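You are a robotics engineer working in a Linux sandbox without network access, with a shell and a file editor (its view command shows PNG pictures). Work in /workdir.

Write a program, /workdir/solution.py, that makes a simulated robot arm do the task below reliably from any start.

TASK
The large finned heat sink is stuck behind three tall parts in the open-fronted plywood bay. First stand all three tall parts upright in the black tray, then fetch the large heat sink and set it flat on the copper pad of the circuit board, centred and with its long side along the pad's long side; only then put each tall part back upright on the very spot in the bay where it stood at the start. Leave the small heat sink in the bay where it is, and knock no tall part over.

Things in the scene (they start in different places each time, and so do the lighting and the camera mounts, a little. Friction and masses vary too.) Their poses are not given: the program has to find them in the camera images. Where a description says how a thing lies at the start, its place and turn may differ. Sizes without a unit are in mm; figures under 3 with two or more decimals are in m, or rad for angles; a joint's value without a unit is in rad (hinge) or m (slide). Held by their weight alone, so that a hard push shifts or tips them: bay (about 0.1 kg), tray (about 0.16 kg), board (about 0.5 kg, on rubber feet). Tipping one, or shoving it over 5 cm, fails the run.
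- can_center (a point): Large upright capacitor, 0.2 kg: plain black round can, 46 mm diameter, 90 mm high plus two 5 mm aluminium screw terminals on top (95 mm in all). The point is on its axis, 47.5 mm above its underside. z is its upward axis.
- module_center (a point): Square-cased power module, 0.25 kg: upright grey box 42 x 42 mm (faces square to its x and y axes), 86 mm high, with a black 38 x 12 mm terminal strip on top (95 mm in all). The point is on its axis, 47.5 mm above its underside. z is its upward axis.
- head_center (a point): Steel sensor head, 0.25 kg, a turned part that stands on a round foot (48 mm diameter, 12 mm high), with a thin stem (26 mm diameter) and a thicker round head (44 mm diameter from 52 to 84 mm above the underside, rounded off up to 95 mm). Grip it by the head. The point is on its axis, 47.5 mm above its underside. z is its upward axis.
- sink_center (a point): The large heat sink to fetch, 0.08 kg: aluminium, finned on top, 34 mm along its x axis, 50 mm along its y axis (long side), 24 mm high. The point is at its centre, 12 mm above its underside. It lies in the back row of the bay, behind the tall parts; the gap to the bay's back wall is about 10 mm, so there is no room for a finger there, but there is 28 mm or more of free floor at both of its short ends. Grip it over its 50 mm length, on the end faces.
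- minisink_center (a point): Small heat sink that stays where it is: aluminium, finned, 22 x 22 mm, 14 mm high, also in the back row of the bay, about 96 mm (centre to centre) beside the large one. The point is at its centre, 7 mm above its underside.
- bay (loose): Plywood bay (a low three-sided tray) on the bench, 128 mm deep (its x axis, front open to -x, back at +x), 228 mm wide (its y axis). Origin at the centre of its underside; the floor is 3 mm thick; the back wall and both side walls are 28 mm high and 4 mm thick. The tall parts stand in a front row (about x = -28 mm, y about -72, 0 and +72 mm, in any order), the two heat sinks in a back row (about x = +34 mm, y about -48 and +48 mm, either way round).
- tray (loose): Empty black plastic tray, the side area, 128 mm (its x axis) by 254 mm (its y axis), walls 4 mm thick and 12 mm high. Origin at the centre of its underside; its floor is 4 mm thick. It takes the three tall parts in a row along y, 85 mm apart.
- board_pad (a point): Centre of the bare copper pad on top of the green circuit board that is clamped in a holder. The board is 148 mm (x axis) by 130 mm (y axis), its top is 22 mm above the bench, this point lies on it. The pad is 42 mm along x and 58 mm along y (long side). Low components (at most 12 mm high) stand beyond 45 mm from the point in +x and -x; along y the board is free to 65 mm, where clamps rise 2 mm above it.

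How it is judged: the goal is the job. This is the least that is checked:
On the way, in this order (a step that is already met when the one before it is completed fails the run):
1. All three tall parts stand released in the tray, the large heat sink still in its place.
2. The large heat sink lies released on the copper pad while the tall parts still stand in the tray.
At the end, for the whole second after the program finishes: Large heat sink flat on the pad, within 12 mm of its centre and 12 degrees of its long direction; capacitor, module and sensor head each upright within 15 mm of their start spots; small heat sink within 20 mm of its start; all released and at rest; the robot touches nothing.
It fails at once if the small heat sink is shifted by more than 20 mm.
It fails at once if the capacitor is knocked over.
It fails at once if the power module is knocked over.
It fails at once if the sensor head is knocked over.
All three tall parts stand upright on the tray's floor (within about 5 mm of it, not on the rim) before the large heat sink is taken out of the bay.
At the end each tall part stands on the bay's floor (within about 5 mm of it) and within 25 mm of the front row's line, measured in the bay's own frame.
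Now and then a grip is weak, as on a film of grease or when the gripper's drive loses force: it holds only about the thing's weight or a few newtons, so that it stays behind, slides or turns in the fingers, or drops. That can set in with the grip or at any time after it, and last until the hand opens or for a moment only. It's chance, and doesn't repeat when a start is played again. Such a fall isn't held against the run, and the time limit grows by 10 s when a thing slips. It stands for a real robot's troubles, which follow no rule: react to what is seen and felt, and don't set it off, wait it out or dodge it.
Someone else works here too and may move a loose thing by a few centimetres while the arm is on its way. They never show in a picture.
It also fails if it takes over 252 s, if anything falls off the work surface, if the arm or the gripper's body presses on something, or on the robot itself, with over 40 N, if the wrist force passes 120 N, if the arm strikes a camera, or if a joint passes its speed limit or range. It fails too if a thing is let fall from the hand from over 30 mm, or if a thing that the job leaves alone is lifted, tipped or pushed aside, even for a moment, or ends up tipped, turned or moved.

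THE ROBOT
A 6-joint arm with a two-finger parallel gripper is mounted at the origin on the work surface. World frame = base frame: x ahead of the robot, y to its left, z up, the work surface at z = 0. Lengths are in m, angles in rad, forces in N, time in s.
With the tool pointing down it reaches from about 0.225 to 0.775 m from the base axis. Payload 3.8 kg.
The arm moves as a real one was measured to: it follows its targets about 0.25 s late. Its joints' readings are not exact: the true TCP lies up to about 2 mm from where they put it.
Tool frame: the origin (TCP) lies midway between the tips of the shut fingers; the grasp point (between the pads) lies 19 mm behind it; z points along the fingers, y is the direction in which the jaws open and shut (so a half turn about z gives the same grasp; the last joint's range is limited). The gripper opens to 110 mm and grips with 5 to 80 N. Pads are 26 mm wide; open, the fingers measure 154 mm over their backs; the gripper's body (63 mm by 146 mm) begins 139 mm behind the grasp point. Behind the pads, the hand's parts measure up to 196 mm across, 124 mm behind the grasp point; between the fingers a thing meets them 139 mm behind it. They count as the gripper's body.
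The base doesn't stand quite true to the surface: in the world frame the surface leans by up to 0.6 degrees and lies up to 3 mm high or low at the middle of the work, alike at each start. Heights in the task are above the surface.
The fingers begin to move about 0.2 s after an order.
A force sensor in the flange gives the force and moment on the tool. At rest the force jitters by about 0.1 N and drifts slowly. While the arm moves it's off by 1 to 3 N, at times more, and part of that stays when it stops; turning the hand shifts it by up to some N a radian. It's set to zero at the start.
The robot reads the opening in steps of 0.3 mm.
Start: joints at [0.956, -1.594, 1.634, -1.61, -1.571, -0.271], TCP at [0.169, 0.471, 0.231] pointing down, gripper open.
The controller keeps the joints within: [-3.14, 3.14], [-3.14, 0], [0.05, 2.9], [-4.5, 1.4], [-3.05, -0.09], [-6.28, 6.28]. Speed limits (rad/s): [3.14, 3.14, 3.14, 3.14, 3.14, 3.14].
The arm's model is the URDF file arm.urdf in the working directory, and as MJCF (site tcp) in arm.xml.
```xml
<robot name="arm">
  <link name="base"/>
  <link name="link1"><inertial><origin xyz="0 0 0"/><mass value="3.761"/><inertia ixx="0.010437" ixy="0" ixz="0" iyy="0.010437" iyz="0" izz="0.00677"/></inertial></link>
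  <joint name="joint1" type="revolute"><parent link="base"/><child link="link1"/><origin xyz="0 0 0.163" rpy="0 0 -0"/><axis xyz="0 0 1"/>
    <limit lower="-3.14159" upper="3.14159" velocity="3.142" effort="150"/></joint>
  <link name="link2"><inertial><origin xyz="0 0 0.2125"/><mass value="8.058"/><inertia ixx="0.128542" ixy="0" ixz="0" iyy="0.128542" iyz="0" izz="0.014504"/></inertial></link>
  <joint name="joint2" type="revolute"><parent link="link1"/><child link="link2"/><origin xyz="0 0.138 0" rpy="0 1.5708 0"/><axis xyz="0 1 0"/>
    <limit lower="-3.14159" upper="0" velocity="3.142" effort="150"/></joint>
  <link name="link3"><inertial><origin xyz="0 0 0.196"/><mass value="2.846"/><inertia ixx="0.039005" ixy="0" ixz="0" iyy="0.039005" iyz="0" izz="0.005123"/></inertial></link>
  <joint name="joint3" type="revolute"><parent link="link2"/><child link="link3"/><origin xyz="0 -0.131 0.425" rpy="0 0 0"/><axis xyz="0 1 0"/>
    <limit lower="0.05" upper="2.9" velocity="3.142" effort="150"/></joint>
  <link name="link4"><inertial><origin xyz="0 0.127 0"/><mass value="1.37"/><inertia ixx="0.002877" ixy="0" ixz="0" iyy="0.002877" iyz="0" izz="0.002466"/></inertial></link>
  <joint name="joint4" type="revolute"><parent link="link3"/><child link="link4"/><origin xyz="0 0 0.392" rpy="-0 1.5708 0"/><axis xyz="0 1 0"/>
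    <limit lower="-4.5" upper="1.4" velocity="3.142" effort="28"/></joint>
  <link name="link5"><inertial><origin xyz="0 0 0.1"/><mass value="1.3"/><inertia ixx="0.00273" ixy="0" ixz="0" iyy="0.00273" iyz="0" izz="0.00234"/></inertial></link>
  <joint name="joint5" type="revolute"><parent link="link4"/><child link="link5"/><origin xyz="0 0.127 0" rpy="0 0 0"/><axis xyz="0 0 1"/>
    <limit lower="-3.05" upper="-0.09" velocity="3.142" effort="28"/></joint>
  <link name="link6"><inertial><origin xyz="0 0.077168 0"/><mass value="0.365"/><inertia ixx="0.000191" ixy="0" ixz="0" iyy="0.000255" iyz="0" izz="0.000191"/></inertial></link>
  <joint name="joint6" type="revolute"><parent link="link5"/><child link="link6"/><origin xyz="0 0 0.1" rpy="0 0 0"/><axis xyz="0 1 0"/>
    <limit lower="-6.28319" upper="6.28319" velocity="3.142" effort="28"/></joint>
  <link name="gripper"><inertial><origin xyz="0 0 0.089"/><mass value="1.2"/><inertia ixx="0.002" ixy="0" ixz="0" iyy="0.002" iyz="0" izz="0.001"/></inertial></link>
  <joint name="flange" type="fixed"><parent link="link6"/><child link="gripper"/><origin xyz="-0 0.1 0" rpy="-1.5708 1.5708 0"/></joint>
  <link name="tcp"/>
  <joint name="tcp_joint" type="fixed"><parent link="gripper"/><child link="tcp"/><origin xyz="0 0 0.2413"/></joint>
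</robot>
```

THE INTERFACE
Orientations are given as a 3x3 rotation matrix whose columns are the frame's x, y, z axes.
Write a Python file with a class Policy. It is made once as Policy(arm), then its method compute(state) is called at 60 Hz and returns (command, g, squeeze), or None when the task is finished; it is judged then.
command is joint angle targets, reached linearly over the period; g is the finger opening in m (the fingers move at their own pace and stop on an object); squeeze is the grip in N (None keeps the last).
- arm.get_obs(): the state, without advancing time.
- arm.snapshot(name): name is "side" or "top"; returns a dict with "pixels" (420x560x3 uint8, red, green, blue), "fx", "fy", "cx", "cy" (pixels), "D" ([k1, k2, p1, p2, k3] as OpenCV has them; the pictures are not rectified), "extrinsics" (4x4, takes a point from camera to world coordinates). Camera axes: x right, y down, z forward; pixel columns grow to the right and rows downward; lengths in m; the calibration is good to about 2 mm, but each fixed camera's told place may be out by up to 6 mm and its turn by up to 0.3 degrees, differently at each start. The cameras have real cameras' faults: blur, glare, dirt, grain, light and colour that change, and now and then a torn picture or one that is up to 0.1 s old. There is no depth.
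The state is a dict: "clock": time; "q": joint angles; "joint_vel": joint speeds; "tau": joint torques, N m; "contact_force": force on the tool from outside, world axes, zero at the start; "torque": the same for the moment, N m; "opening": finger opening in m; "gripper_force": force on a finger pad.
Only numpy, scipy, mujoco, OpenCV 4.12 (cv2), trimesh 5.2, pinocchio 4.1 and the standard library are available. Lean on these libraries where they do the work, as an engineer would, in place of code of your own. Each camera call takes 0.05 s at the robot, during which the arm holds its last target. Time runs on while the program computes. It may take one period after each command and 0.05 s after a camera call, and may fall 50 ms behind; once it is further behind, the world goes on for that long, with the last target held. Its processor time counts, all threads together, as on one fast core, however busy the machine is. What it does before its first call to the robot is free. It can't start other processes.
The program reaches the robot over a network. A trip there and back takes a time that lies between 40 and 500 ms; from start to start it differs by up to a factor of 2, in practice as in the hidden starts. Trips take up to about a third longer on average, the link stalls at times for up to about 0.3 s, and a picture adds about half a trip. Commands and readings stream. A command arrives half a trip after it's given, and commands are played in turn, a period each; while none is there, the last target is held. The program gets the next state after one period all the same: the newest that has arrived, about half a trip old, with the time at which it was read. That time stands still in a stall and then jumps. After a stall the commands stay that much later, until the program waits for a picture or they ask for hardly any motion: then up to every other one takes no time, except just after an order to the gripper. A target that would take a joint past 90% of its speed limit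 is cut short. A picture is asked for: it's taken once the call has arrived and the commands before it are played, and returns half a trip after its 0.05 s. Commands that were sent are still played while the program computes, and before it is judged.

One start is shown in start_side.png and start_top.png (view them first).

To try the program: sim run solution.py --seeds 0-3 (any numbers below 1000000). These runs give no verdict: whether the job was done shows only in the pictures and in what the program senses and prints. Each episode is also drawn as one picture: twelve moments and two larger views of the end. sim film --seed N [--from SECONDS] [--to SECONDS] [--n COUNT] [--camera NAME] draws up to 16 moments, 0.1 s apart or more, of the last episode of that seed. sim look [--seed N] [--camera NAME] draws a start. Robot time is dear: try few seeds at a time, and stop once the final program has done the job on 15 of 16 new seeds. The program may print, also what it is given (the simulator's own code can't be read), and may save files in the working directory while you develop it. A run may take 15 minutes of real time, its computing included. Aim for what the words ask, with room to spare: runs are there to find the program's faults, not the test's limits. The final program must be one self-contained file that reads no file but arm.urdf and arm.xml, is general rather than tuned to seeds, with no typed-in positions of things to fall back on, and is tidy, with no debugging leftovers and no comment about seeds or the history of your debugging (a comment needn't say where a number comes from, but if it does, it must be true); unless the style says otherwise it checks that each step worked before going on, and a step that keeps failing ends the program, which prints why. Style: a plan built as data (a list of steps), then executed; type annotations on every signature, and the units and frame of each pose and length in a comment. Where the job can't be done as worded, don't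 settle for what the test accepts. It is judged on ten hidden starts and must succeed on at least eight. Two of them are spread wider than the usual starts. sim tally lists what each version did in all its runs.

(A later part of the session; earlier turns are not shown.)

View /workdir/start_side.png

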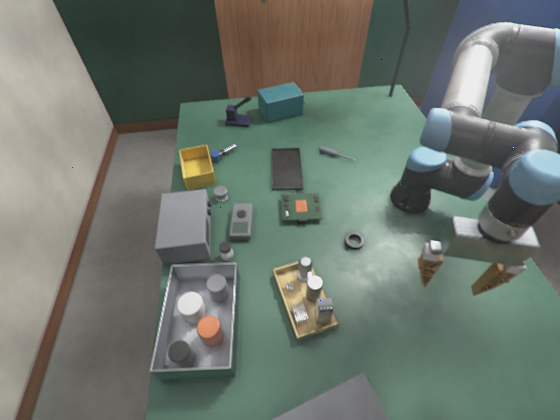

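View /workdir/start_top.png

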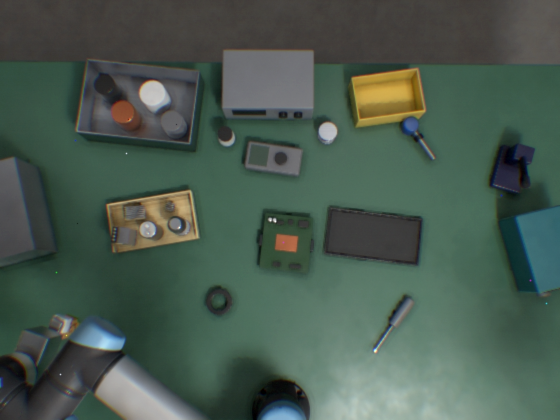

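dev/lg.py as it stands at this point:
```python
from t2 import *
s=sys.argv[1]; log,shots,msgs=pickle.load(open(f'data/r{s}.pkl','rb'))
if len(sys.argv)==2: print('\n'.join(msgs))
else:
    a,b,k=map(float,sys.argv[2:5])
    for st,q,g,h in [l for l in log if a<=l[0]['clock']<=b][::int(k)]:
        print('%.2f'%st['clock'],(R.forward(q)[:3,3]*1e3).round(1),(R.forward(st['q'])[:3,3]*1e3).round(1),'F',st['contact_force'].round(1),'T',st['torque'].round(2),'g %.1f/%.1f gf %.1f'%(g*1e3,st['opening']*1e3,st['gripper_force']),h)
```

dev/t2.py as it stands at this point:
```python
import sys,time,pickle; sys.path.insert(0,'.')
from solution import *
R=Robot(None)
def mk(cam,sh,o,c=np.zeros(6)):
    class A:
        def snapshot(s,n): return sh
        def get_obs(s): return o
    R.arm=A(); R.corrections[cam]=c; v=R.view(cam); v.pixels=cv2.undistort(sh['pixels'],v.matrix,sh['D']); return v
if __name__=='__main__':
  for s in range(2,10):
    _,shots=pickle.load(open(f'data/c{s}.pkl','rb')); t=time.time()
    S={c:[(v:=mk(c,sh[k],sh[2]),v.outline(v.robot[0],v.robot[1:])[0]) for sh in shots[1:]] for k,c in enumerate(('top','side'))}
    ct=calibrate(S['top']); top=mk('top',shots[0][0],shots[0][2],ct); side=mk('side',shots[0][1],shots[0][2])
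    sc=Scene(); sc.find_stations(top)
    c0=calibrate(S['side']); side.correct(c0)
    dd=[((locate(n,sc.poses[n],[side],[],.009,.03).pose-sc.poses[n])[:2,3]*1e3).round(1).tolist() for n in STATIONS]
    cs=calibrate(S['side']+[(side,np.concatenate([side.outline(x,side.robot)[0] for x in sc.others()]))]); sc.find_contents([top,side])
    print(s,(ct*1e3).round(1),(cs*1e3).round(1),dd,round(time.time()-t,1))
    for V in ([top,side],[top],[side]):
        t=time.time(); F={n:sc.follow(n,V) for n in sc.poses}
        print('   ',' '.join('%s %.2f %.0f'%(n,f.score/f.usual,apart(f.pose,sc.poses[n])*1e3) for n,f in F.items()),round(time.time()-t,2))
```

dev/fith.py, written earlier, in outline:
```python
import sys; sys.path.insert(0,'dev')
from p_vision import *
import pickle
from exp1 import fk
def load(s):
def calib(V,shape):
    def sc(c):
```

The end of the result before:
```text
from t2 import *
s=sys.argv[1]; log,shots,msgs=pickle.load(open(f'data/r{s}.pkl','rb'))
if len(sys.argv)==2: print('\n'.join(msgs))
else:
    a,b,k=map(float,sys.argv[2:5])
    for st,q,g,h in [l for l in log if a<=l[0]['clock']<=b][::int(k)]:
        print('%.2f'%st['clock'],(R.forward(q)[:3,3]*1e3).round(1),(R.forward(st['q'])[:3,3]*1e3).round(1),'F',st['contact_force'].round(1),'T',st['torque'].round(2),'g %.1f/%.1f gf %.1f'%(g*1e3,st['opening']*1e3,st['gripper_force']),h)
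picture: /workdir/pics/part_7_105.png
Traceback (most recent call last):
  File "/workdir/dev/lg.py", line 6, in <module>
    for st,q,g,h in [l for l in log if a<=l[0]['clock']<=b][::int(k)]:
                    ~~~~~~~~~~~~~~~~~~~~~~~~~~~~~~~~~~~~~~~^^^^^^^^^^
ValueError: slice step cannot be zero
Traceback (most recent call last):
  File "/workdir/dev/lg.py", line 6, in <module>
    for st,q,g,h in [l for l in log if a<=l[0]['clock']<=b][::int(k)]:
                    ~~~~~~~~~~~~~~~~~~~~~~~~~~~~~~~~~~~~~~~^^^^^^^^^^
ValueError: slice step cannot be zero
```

```bash
cd /workdir && python dev/lg.py 105 108 112.6 10; cat > dev/z2.py <<'X'
from t2 import *
from fith import draw
s,t=sys.argv[1],float(sys.argv[2])
log,shots,msgs=pickle.load(open(f'data/r{s}.pkl','rb')); xs=[x for x in shots if x[2]['clock']<=t][-2:]; nxt=[x for x in shots if x[2]['clock']>t][0]
P=nxt[3]; print({k:(v[:3,3].round(3),round(yaw_of(v),2)) for k,v in P.items()})
V=[mk(x[0],x[1],x[2],x[4][x[0]]) for x in xs]
cv2.imwrite('dev/a.png',np.hstack([draw(v,v.outline((SHAPES['sink'],P['sink']),[])[0],P['sink'][:3,3],50,6) for v in V]))
print([ (x[0],round(x[2]['clock'],1)) for x in shots if t-6<x[2]['clock']<t+6])
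X
python dev/z2.py 105 107
```

View /workdir/dev/a.png

```text
108.00 [381.7 -20.3 163.6] [316.3 139.1 185.6] F [-1.9 -1.4 -0.2] T [-0.   -0.04 -0.06] g 70.0/70.0 gf 0.0 None
108.17 [404.7 -73.4 156.3] [339.2  86.5 178.3] F [0.7 0.1 1.8] T [-0.   -0.04 -0.08] g 70.0/70.0 gf 0.0 None
108.33 [ 427.8 -126.5  149. ] [360.9  36.3 171.5] F [-2.   1.5  0.8] T [-0.01 -0.05 -0.08] g 70.0/70.0 gf 0.0 None
108.48 [ 450.8 -179.6  141.7] [382.6 -13.9 164.8] F [-4.1  0.9  0.3] T [-0.01 -0.07 -0.11] g 70.0/70.0 gf 0.0 None
108.67 [ 473.  -230.6  134.7] [407.6 -72.4 157.2] F [-3.1  0.3 -0.5] T [-0.01 -0.06 -0.12] g 70.0/70.0 gf 0.0 None
108.83 [ 486.  -260.6  130.6] [ 430.3 -125.6  150.2] F [-1.3  0.2  0.4] T [ 0.01 -0.07 -0.12] g 70.0/70.0 gf 0.0 None
108.98 [ 487.9 -265.   130. ] [ 450.7 -173.5  143.9] F [-4.5 -0.2  2.8] T [-0.03 -0.1  -0.13] g 70.0/70.0 gf 0.0 None
109.56 [ 487.9 -265.   129.3] [ 487.  -262.7  130.4] F [-3.7 -1.1 -0.2] T [-0.03 -0.11 -0.16] g 70.0/70.0 gf 0.0 None
109.72 [ 487.9 -265.   119.5] [ 487.6 -264.4  130.1] F [-3.5 -0.6  0.4] T [-0.01 -0.09 -0.15] g 70.0/70.0 gf 0.0 None
109.89 [ 487.9 -265.   101.6] [ 487.8 -264.9  129.8] F [-3.6 -0.3  0.4] T [-0.01 -0.08 -0.14] g 70.0/70.0 gf 0.0 None
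110.05 [ 487.9 -265.    83.3] [ 488.  -265.   126.6] F [-4.1 -1.3  0.2] T [ 0.   -0.08 -0.16] g 70.0/70.0 gf 0.0 None
110.19 [ 487.9 -265.    64.9] [ 488.1 -265.1  118.2] F [-3.4 -1.3  0.8] T [-0.01 -0.08 -0.16] g 70.0/70.0 gf 0.0 None
110.39 [ 487.9 -265.    46.6] [ 488.1 -265.2   99.5] F [-2.7 -0.6  0.2] T [ 0.01 -0.09 -0.16] g 70.0/70.0 gf 0.0 None
110.56 [ 487.9 -265.    29.1] [ 488.1 -265.2   81.8] F [-3.7  0.4  1.3] T [ 0.   -0.08 -0.17] g 70.0/70.0 gf 0.0 None
110.72 [ 487.9 -265.    21.2] [ 488.1 -265.2   64.5] F [-3.4  1.1  0.5] T [-0.01 -0.09 -0.16] g 70.0/70.0 gf 0.0 None
110.88 [ 487.9 -265.    20.9] [ 488.1 -265.2   46.3] F [-3.3  0.3 -0.3] T [-0.   -0.09 -0.16] g 70.0/70.0 gf 0.0 None
111.01 [ 487.9 -265.    20.9] [ 488.  -265.1   34.3] F [-4.  -0.8 -0.2] T [ 0.01 -0.08 -0.16] g 70.0/70.0 gf 0.0 None
111.22 [ 487.9 -265.    27.4] [ 488.4 -265.5   25.1] F [-5.9  3.7 25.7] T [ 1.37  1.64 -0.35] g 70.0/70.0 gf 12.9 None
111.38 [ 487.9 -265.    28.1] [ 489.2 -265.8   24. ] F [-5.8  7.8 37.2] T [ 2.35  2.01 -0.47] g 70.0/70.0 gf 18.6 None
111.55 [ 487.9 -265.    36.3] [ 489.1 -265.7   24.8] F [-5.8  5.4 27.2] T [ 1.81  1.67 -0.42] g 70.0/70.0 gf 13.9 None
111.72 [ 487.9 -265.    54.4] [ 488.3 -265.4   26.9] F [-5.1  0.7  9.4] T [ 0.48  0.82 -0.23] g 70.0/70.0 gf 4.7 None
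111.89 [ 487.9 -265.    74.4] [ 487.9 -265.    30.2] F [-3.4 -0.8 -0.4] T [ 0.01 -0.09 -0.16] g 70.0/70.0 gf 0.0 None
112.04 [ 487.9 -265.    94.4] [ 487.9 -265.    39.6] F [-2.8 -0.8 -1.7] T [ 0.03 -0.09 -0.16] g 70.0/70.0 gf 0.0 None
112.22 [ 487.9 -265.   114.1] [ 488.1 -265.1   57.8] F [-3.8 -1.9 -0.8] T [ 0.03 -0.09 -0.17] g 70.0/70.0 gf 0.0 None
112.39 [ 487.9 -265.   127.3] [ 488.1 -265.2   77. ] F [-4.1 -0.9 -1.3] T [ 0.02 -0.09 -0.16] g 70.0/70.0 gf 0.0 None
112.56 [ 487.9 -265.   130. ] [ 488.2 -265.3   96.5] F [-3.4 -0.  -0.1] T [ 0.02 -0.08 -0.16] g 70.0/70.0 gf 0.0 None
{'bay': (array([ 0.391, -0.371,  0.   ]), 0.0), 'board': (array([ 0.603, -0.105,  0.002]), 0.16), 'tray': (array([0.43 , 0.276, 0.003]), 0.01), 'module': (array([0.43 , 0.358, 0.007]), 0.01), 'can': (array([0.431, 0.275, 0.007]), 0.01), 'head': (array([0.431, 0.191, 0.006]), 0.01), 'sink': (array([ 0.488, -0.265,  0.001]), 1.97), 'minisink': (array([ 0.428, -0.415,  0.003]), -0.03)}
[('top', 105.0), ('side', 105.3), ('side', 109.4)]
```

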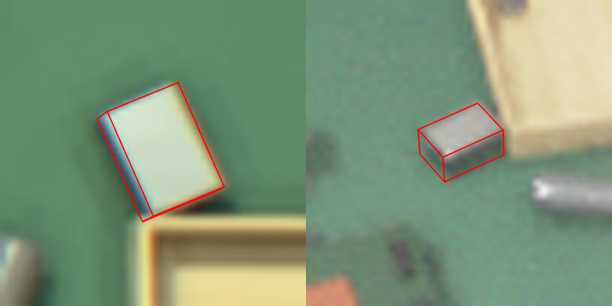

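```bash
cd /workdir && md5sum solution.py && sim run solution.py --seeds 200-207
```

```text
4447bbef4802f4e788d49fbffa07235e  solution.py
seed 200: ran (156.86 s, 3.12 s of it while the program computed)
  peaks (forces smoothed over 0.04 s; joint_speed as a share of its limit): {'wrist_N': 19.78, 'joint_speed': 0.56}
  printed:
    [ 36.1 s] the module is seen 1.8 mm from its spot on the tray
    [ 56.1 s] the can is seen 2.7 mm from its spot on the tray
    [ 74.4 s] the head is seen 1.0 mm from its spot on the tray
    [ 97.6 s] the sink is seen 3.6 mm from its spot on the board
    [114.5 s] the head is seen 0.7 mm from its spot on the bay
    [134.6 s] the can is seen 0.0 mm from its spot on the bay
    [155.2 s] the module is seen 0.5 mm from its spot on the bay
    [155.2 s] done
seed 201: ran (142.79 s, 2.45 s of it while the program computed)
  peaks (forces smoothed over 0.04 s; joint_speed as a share of its limit): {'wrist_N': 14.86, 'joint_speed': 0.56}
  printed:
    [ 29.2 s] the module is seen 1.3 mm from its spot on the tray
    [ 47.9 s] the can is seen 2.1 mm from its spot on the tray
    [ 66.8 s] the head is seen 1.8 mm from its spot on the tray
    [ 87.8 s] the sink is seen 2.1 mm from its spot on the board
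    [105.5 s] the head is seen 1.6 mm from its spot on the bay
    [124.0 s] the can is seen 2.5 mm from its spot on the bay
    [141.2 s] the module is seen 2.1 mm from its spot on the bay
    [141.2 s] done
seed 202: ran (157.03 s, 2.67 s of it while the program computed)
  peaks (forces smoothed over 0.04 s; joint_speed as a share of its limit): {'wrist_N': 12.89, 'joint_speed': 0.56}
  printed:
    [ 33.0 s] the can is seen 3.5 mm from its spot on the tray
    [ 53.7 s] the module is seen 2.7 mm from its spot on the tray
    [ 74.8 s] the head is seen 3.7 mm from its spot on the tray
    [ 95.8 s] the sink is seen 5.1 mm from its spot on the board
    [115.2 s] the head is seen 0.5 mm from its spot on the bay
    [136.0 s] the module is seen 1.8 mm from its spot on the bay
    [155.4 s] the can is seen 2.6 mm from its spot on the bay
    [155.4 s] done
seed 203: ran (161.56 s, 2.72 s of it while the program computed)
  peaks (forces smoothed over 0.04 s; joint_speed as a share of its limit): {'wrist_N': 14.49, 'joint_speed': 0.56}; upsets: ['tray was moved 23 mm at 6.3 s']
  printed:
    [ 34.9 s] the can is seen 1.8 mm from its spot on the tray
    [ 55.8 s] the module is seen 0.7 mm from its spot on the tray
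    [ 77.0 s] the head is seen 1.8 mm from its spot on the tray
    [100.6 s] the sink is seen 2.8 mm from its spot on the board
    [120.1 s] the head is seen 0.7 mm from its spot on the bay
    [140.8 s] the module is seen 2.2 mm from its spot on the bay
    [159.9 s] the can is seen 2.0 mm from its spot on the bay
    [159.9 s] done
seed 204: ran (165.14 s, 2.43 s of it while the program computed)
  peaks (forces smoothed over 0.04 s; joint_speed as a share of its limit): {'wrist_N': 13.15, 'joint_speed': 0.56}
  printed:
    [ 34.4 s] the can is seen 4.5 mm from its spot on the tray
    [ 56.5 s] the head is seen 4.0 mm from its spot on the tray
    [ 79.2 s] the module is seen 3.0 mm from its spot on the tray
    [ 99.3 s] the sink is seen 1.5 mm from its spot on the board
    [121.0 s] the module is seen 1.4 mm from its spot on the bay
    [143.3 s] the head is seen 2.0 mm from its spot on the bay
    [163.4 s] the can is seen 1.5 mm from its spot on the bay
    [163.4 s] done
seed 205: ran (150.65 s, 3.55 s of it while the program computed)
  peaks (forces smoothed over 0.04 s; joint_speed as a share of its limit): {'wrist_N': 19.97, 'joint_speed': 0.56}; upsets: ['tray was moved 21 mm at 3.5 s']
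  printed:
    [ 33.1 s] the can is seen 2.6 mm from its spot on the tray
    [ 52.6 s] the head is seen 2.2 mm from its spot on the tray
    [ 72.6 s] the module is seen 1.2 mm from its spot on the tray
    [ 91.9 s] the sink is seen 2.9 mm from its spot on the board
    [112.2 s] the module is seen 1.1 mm from its spot on the bay
    [131.4 s] the head is seen 1.5 mm from its spot on the bay
    [149.1 s] the can is seen 2.1 mm from its spot on the bay
    [149.1 s] done
seed 206: ran (160.91 s, 3.05 s of it while the program computed)
  peaks (forces smoothed over 0.04 s; joint_speed as a share of its limit): {'wrist_N': 16.31, 'joint_speed': 0.56}; upsets: ['tray was moved 22 mm at 22.8 s']
  printed:
    [ 24.7 s] seems to have been moved: tray
    [ 40.3 s] the can is seen 2.5 mm from its spot on the tray
    [ 61.2 s] the head is seen 3.5 mm from its spot on the tray
    [ 82.1 s] the module is seen 2.8 mm from its spot on the tray
    [100.1 s] the sink is seen 0.5 mm from its spot on the board
    [120.0 s] the module is seen 2.5 mm from its spot on the bay
    [140.7 s] the head is seen 1.0 mm from its spot on the bay
    [159.3 s] the can is seen 3.1 mm from its spot on the bay
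    [159.3 s] done
seed 207: ran (154.5 s, 2.61 s of it while the program computed)
  peaks (forces smoothed over 0.04 s; joint_speed as a share of its limit): {'wrist_N': 22.05, 'joint_speed': 0.7}; upsets: ['tray was moved 16 mm at 8.6 s']
  printed:
    [ 36.7 s] the can is seen 5.3 mm from its spot on the tray
    [ 56.5 s] the head is seen 2.5 mm from its spot on the tray
    [ 74.9 s] the module is seen 3.2 mm from its spot on the tray
    [ 94.5 s] the sink is seen 1.4 mm from its spot on the board
    [111.6 s] the module is seen 0.5 mm from its spot on the bay
    [131.8 s] the head is seen 1.0 mm from its spot on the bay
    [152.9 s] the can is seen 2.8 mm from its spot on the bay
    [152.9 s] done
seed 200 drawn, picture: /workdir/pics/film_70_200.png
seed 201 drawn, picture: /workdir/pics/film_70_201.png
seed 202 drawn, picture: /workdir/pics/film_70_202.png
seed 203 drawn, picture: /workdir/pics/film_70_203.png
seed 204 drawn, picture: /workdir/pics/film_70_204.png
seed 205 drawn, picture: /workdir/pics/film_70_205.png
seed 206 drawn, picture: /workdir/pics/film_70_206.png
seed 207 drawn, picture: /workdir/pics/film_70_207.png
8 run
```

```bash
cd /workdir && sim run solution.py --seeds 208-215
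```

```text
seed 208: ran (157.1 s, 2.8 s of it while the program computed)
  peaks (forces smoothed over 0.04 s; joint_speed as a share of its limit): {'wrist_N': 14.84, 'joint_speed': 0.6}
  printed:
    [ 32.5 s] the module is seen 0.5 mm from its spot on the tray
    [ 52.3 s] the can is seen 3.5 mm from its spot on the tray
    [ 73.1 s] the head is seen 1.6 mm from its spot on the tray
    [ 96.6 s] the sink is seen 3.9 mm from its spot on the board
    [117.4 s] the head is seen 1.1 mm from its spot on the bay
    [136.9 s] the can is seen 1.5 mm from its spot on the bay
    [155.5 s] the module is seen 2.5 mm from its spot on the bay
    [155.5 s] done
seed 209: ran (155.38 s, 2.12 s of it while the program computed)
  peaks (forces smoothed over 0.04 s; joint_speed as a share of its limit): {'wrist_N': 15.07, 'joint_speed': 0.56}
  printed:
    [ 35.2 s] the can is seen 2.1 mm from its spot on the tray
    [ 56.0 s] the head is seen 1.4 mm from its spot on the tray
    [ 74.9 s] the module is seen 0.5 mm from its spot on the tray
    [ 94.2 s] the sink is seen 2.1 mm from its spot on the board
    [112.4 s] the module is seen 0.5 mm from its spot on the bay
    [133.2 s] the head is seen 1.4 mm from its spot on the bay
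    [153.8 s] the can is seen 1.1 mm from its spot on the bay
    [153.8 s] done
seed 210: ran (165.05 s, 2.63 s of it while the program computed)
  peaks (forces smoothed over 0.04 s; joint_speed as a share of its limit): {'wrist_N': 17.44, 'joint_speed': 0.56}; upsets: ['tray was moved 23 mm at 3.5 s']
  printed:
    [ 34.9 s] the can is seen 3.4 mm from its spot on the tray
    [ 56.7 s] the module is seen 1.1 mm from its spot on the tray
    [ 78.9 s] the head is seen 2.9 mm from its spot on the tray
    [100.9 s] the sink is seen 2.1 mm from its spot on the board
    [121.9 s] the head is seen 0.0 mm from its spot on the bay
    [143.8 s] the module is seen 1.8 mm from its spot on the bay
    [163.5 s] the can is seen 1.8 mm from its spot on the bay
    [163.5 s] done
seed 211: ran (150.66 s, 2.52 s of it while the program computed)
  peaks (forces smoothed over 0.04 s; joint_speed as a share of its limit): {'wrist_N': 14.77, 'joint_speed': 0.56}; upsets: ['tray was moved 22 mm at 5.7 s']
  printed:
    [ 35.1 s] the head is seen 1.1 mm from its spot on the tray
    [ 54.0 s] the can is seen 2.1 mm from its spot on the tray
    [ 71.6 s] the module is seen 2.1 mm from its spot on the tray
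    [ 93.4 s] the sink is seen 1.1 mm from its spot on the board
    [110.5 s] the module is seen 2.1 mm from its spot on the bay
    [129.8 s] the can is seen 1.8 mm from its spot on the bay
    [149.1 s] the head is seen 2.4 mm from its spot on the bay
    [149.1 s] done
seed 212: ran (165.92 s, 3.62 s of it while the program computed)
  peaks (forces smoothed over 0.04 s; joint_speed as a share of its limit): {'wrist_N': 14.54, 'joint_speed': 0.71}
  printed:
    [ 31.0 s] the module is seen 2.1 mm from its spot on the tray
    [ 50.5 s] the can is seen 3.2 mm from its spot on the tray
    [ 70.8 s] the head is seen 4.3 mm from its spot on the tray
    [ 80.2 s] sink: it slipped out of the fingers
    [108.4 s] the sink is seen 3.6 mm from its spot on the board
    [126.8 s] the head is seen 3.0 mm from its spot on the bay
    [146.2 s] the can is seen 1.8 mm from its spot on the bay
    [164.2 s] the module is seen 1.8 mm from its spot on the bay
    [164.2 s] done
seed 213: ran (159.79 s, 2.99 s of it while the program computed)
  peaks (forces smoothed over 0.04 s; joint_speed as a share of its limit): {'wrist_N': 18.21, 'joint_speed': 0.53}
  printed:
    [ 30.2 s] the can is seen 0.5 mm from its spot on the tray
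    [ 49.4 s] the head is seen 1.0 mm from its spot on the tray
    [ 69.6 s] the module is seen 2.1 mm from its spot on the tray
    [ 79.2 s] sink: it slipped out of the fingers
    [100.8 s] the sink is seen 3.8 mm from its spot on the board
    [121.4 s] the module is seen 1.1 mm from its spot on the bay
    [140.5 s] the head is seen 1.0 mm from its spot on the bay
    [158.1 s] the can is seen 2.8 mm from its spot on the bay
    [158.1 s] done
seed 214: ran (142.93 s, 3.87 s of it while the program computed)
  peaks (forces smoothed over 0.04 s; joint_speed as a share of its limit): {'wrist_N': 15.68, 'joint_speed': 0.79}; upsets: ['tray was moved 24 mm at 7.4 s']
  printed:
    [ 34.2 s] the module is seen 3.2 mm from its spot on the tray
    [ 52.5 s] the can is seen 2.5 mm from its spot on the tray
    [ 69.6 s] the head is seen 2.5 mm from its spot on the tray
    [ 87.3 s] the sink is seen 3.2 mm from its spot on the board
    [103.4 s] the head is seen 0.7 mm from its spot on the bay
    [122.3 s] the can is seen 2.1 mm from its spot on the bay
    [141.4 s] the module is seen 1.0 mm from its spot on the bay
    [141.4 s] done
seed 215: ran (155.32 s, 2.8 s of it while the program computed)
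  peaks (forces smoothed over 0.04 s; joint_speed as a share of its limit): {'wrist_N': 13.31, 'joint_speed': 0.56}; upsets: ['tray was moved 25 mm at 5.5 s']
  printed:
    [ 34.3 s] the can is seen 1.5 mm from its spot on the tray
    [ 53.6 s] the module is seen 1.0 mm from its spot on the tray
    [ 72.1 s] the head is seen 0.2 mm from its spot on the tray
    [ 97.2 s] the sink is seen 3.8 mm from its spot on the board
    [114.6 s] the head is seen 0.5 mm from its spot on the bay
    [134.3 s] the module is seen 0.5 mm from its spot on the bay
    [153.6 s] the can is seen 1.1 mm from its spot on the bay
    [153.6 s] done
seed 208 drawn, picture: /workdir/pics/film_78_208.png
seed 209 drawn, picture: /workdir/pics/film_78_209.png
seed 210 drawn, picture: /workdir/pics/film_78_210.png
seed 211 drawn, picture: /workdir/pics/film_78_211.png
seed 212 drawn, picture: /workdir/pics/film_78_212.png
seed 213 drawn, picture: /workdir/pics/film_78_213.png
seed 214 drawn, picture: /workdir/pics/film_78_214.png
seed 215 drawn, picture: /workdir/pics/film_78_215.png
8 run
```

```bash
cd /workdir && python - <<'X'
import cv2,numpy as np,glob
for k,rng in enumerate((range(200,208),range(208,216))):
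    T=[]
    for s in rng:
        im=cv2.imread(glob.glob(f'pics/film_7*_{s}.png')[0]); t=im[675:,:600][70:370,60:600]
        t=cv2.resize(t,None,fx=1.5,fy=1.5,interpolation=cv2.INTER_CUBIC); cv2.putText(t,str(s),(5,25),0,.8,(0,255,255),2); T.append(t)
    cv2.imwrite(f'dev/end{k}.png',np.vstack([np.hstack(T[i:i+2]) for i in range(0,8,2)]))
X
sim tally; md5sum solution.py; grep -n -i "seed\|debug\|open(" solution.py; python -m pyflakes solution.py 2>&1 | head
```

View /workdir/dev/end0.png

View /workdir/dev/end1.png

```text
versions 1-4: 18 runs
version 5, dev/exp2.py: 8 runs, on seeds 2-9; peak wrist force 2 N, highest fall 0 mm, largest shift of a thing to be left alone 0 mm
version 6, dev/dbg.py: 2 runs, on seeds 2-3; peak wrist force 2 N, highest fall 0 mm, largest shift of a thing to be left alone 0 mm
version 7, dev/dbg.py: 2 runs, on seeds 2-3; peak wrist force 49 N, highest fall 0 mm, largest shift of a thing to be left alone 3 mm
version 8, dev/dbg.py: 8 runs, on seeds 4-11; peak wrist force 38 N, highest fall 0 mm, largest shift of a thing to be left alone 6 mm
version 9, dev/dbg.py: 4 runs, on seeds 12-15; peak wrist force 44 N, highest fall 58 mm, largest shift of a thing to be left alone 548 mm
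version 10, dev/dbg.py: 2 runs, on seeds 2-3; peak wrist force 16 N, highest fall 0 mm, largest shift of a thing to be left alone 7 mm
version 11, dev/dbg.py: 2 runs, on seeds 12-13; peak wrist force 11 N, highest fall 39 mm, largest shift of a thing to be left alone 490 mm
version 12, dev/dbg.py: 4 runs, on seeds 12-15; peak wrist force 122 N, highest fall 46 mm, largest shift of a thing to be left alone 679 mm
version 13, dev/dbg.py: 2 runs, on seeds 13-14; peak wrist force 19 N, highest fall 47 mm, largest shift of a thing to be left alone 493 mm
version 14, solution.py: 8 runs, on seeds 100-107; peak wrist force 33 N, highest fall 0 mm, largest shift of a thing to be left alone 451 mm
version 15, dev/dbg.py: 2 runs, on seeds 104-105; peak wrist force 41 N, highest fall 34 mm, largest shift of a thing to be left alone 804 mm
version 16, solution.py as it stands: 16 runs, on seeds 200-215; peak wrist force 22 N, highest fall 0 mm, largest shift of a thing to be left alone 3 mm
4447bbef4802f4e788d49fbffa07235e  solution.py
```

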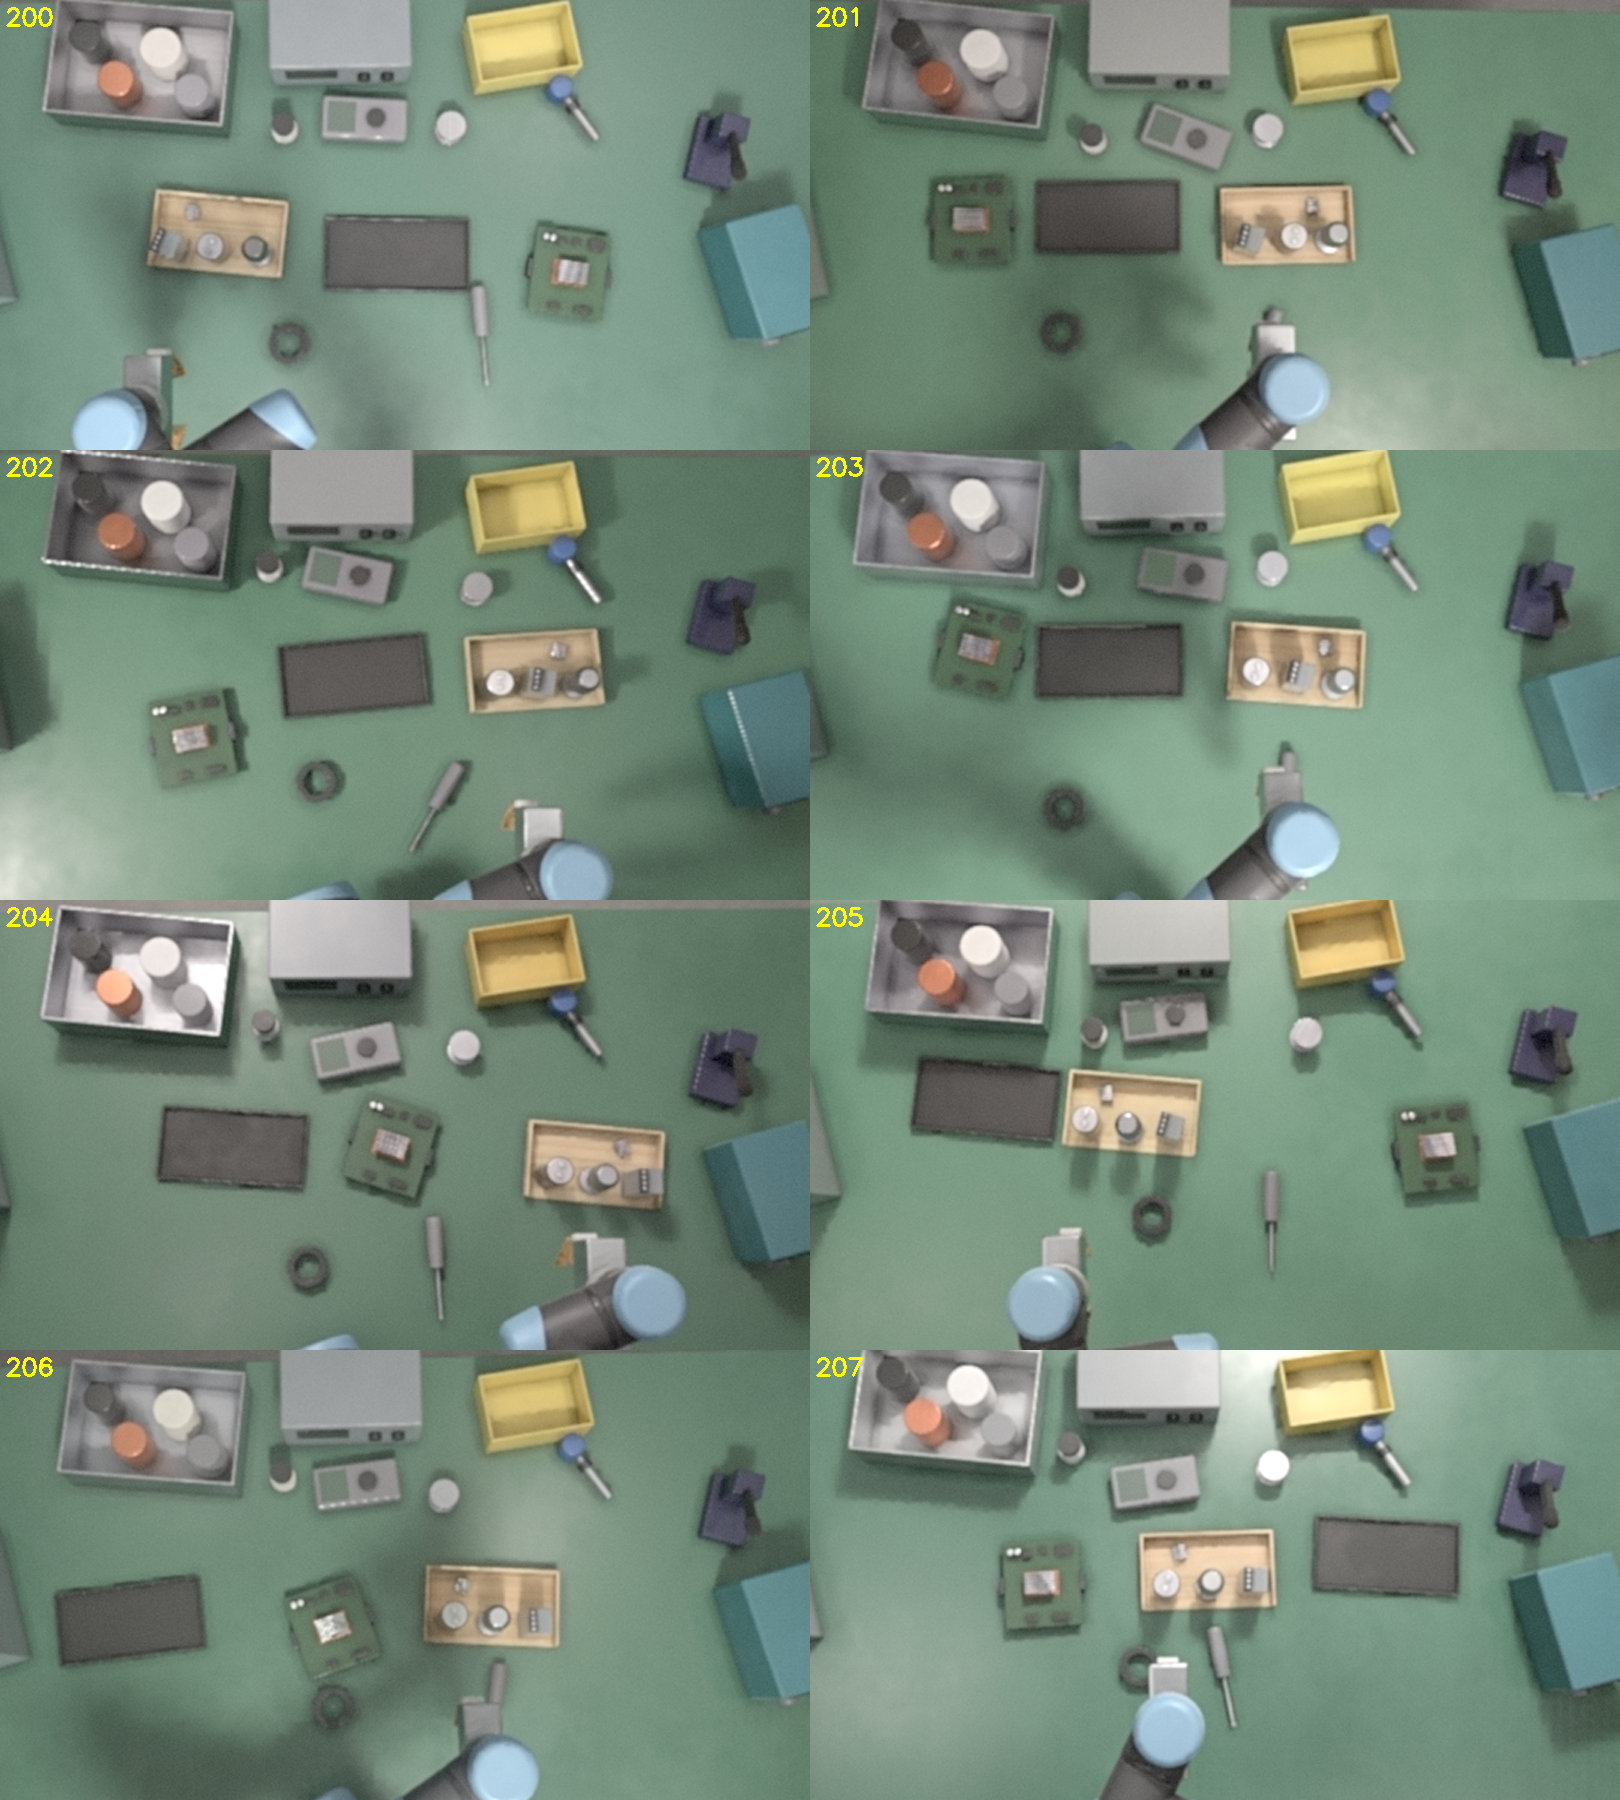

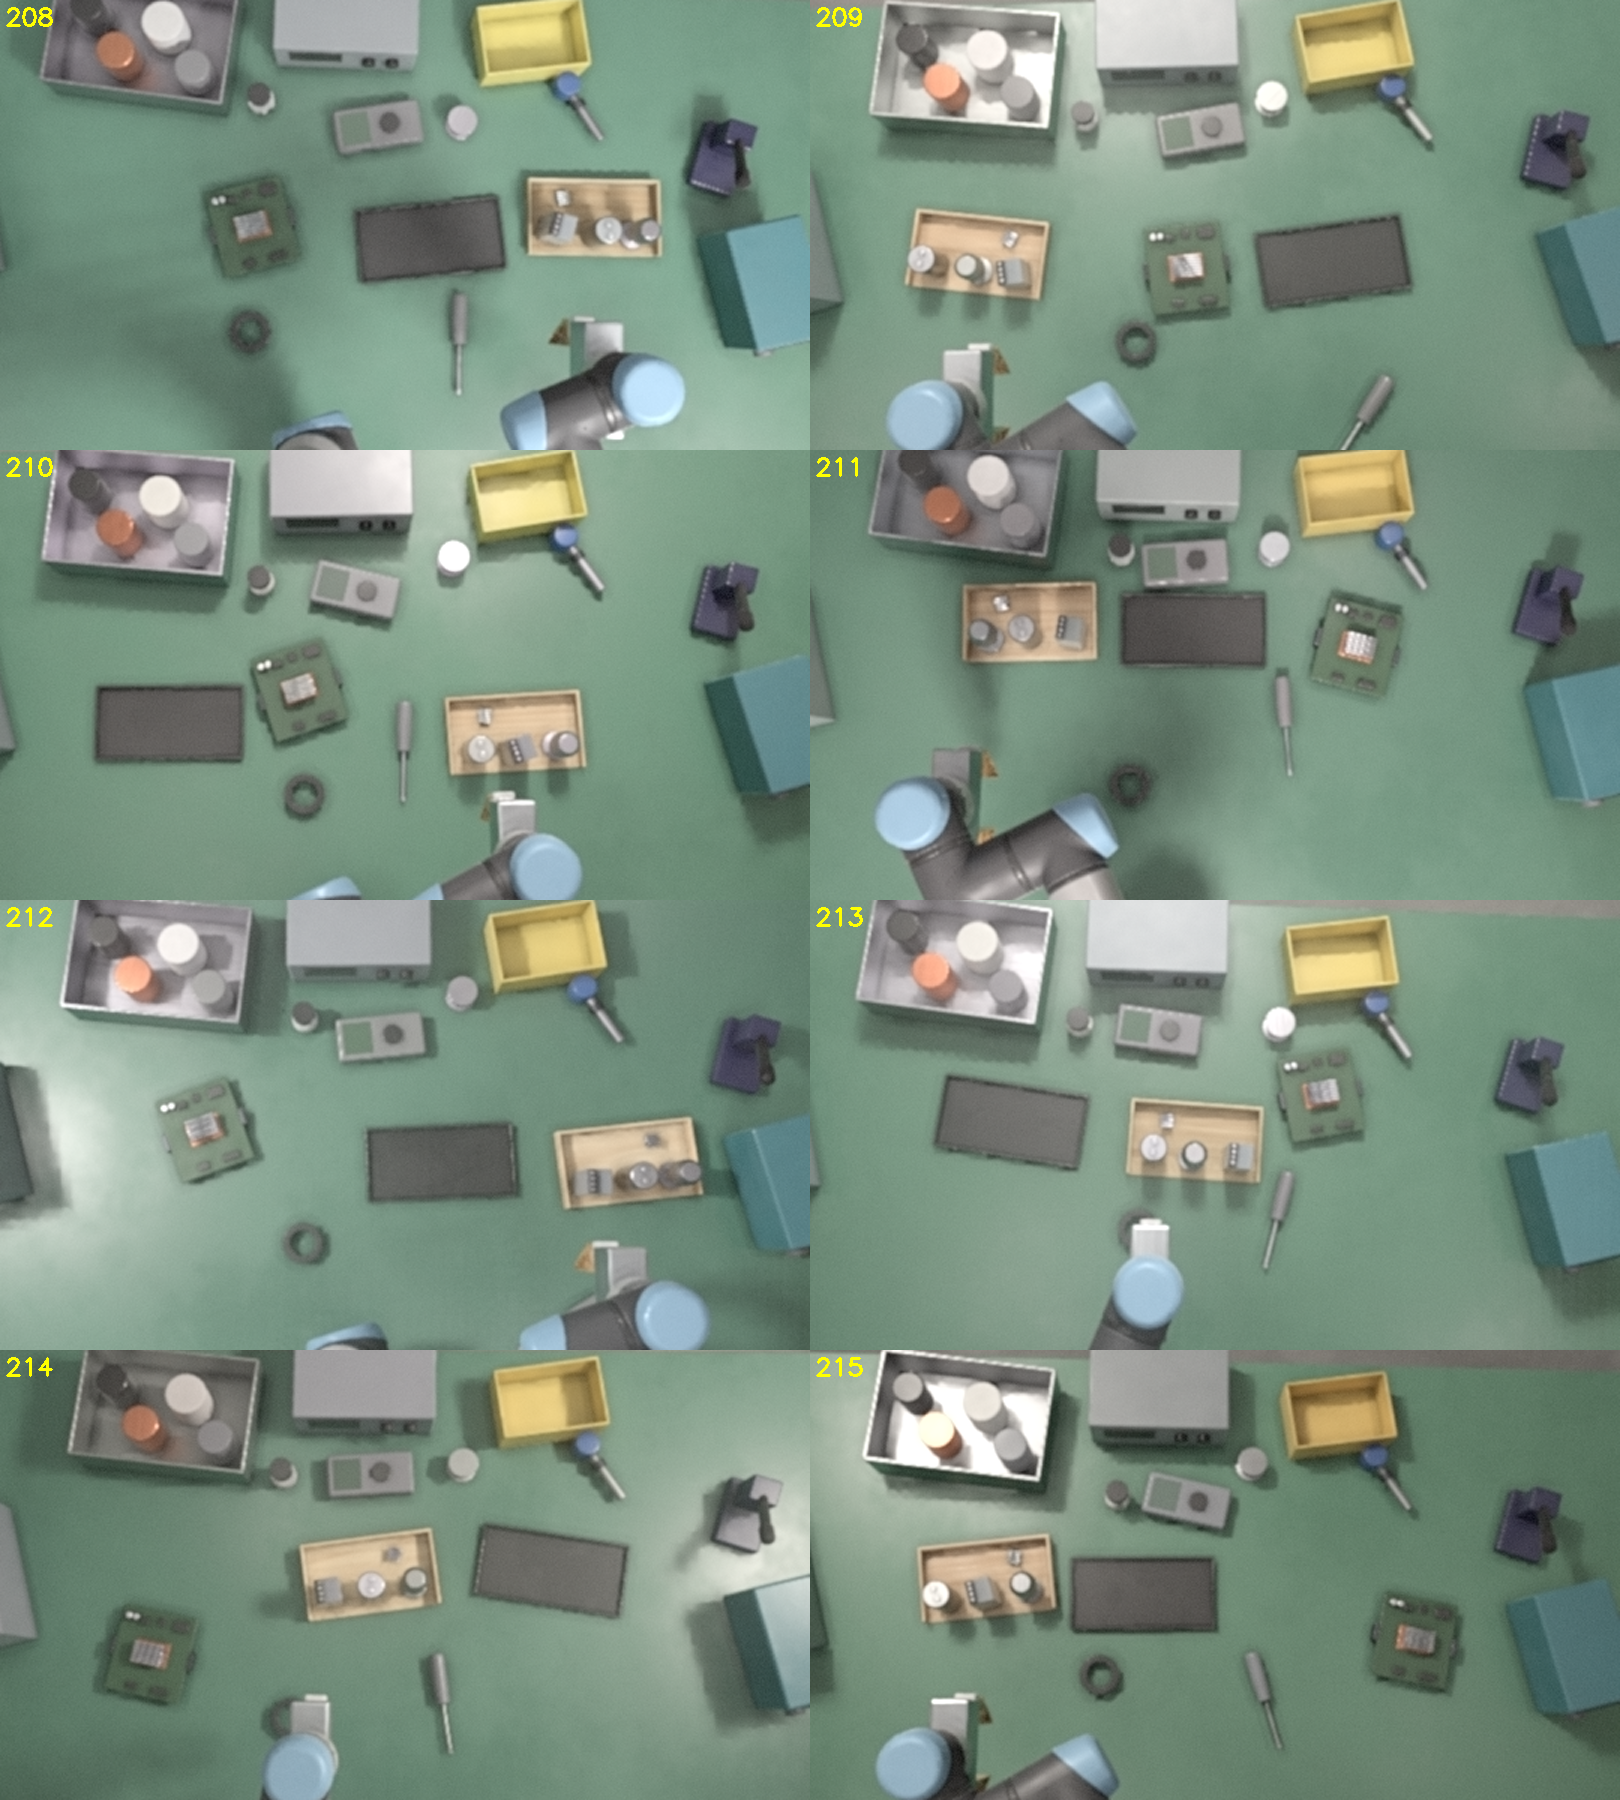

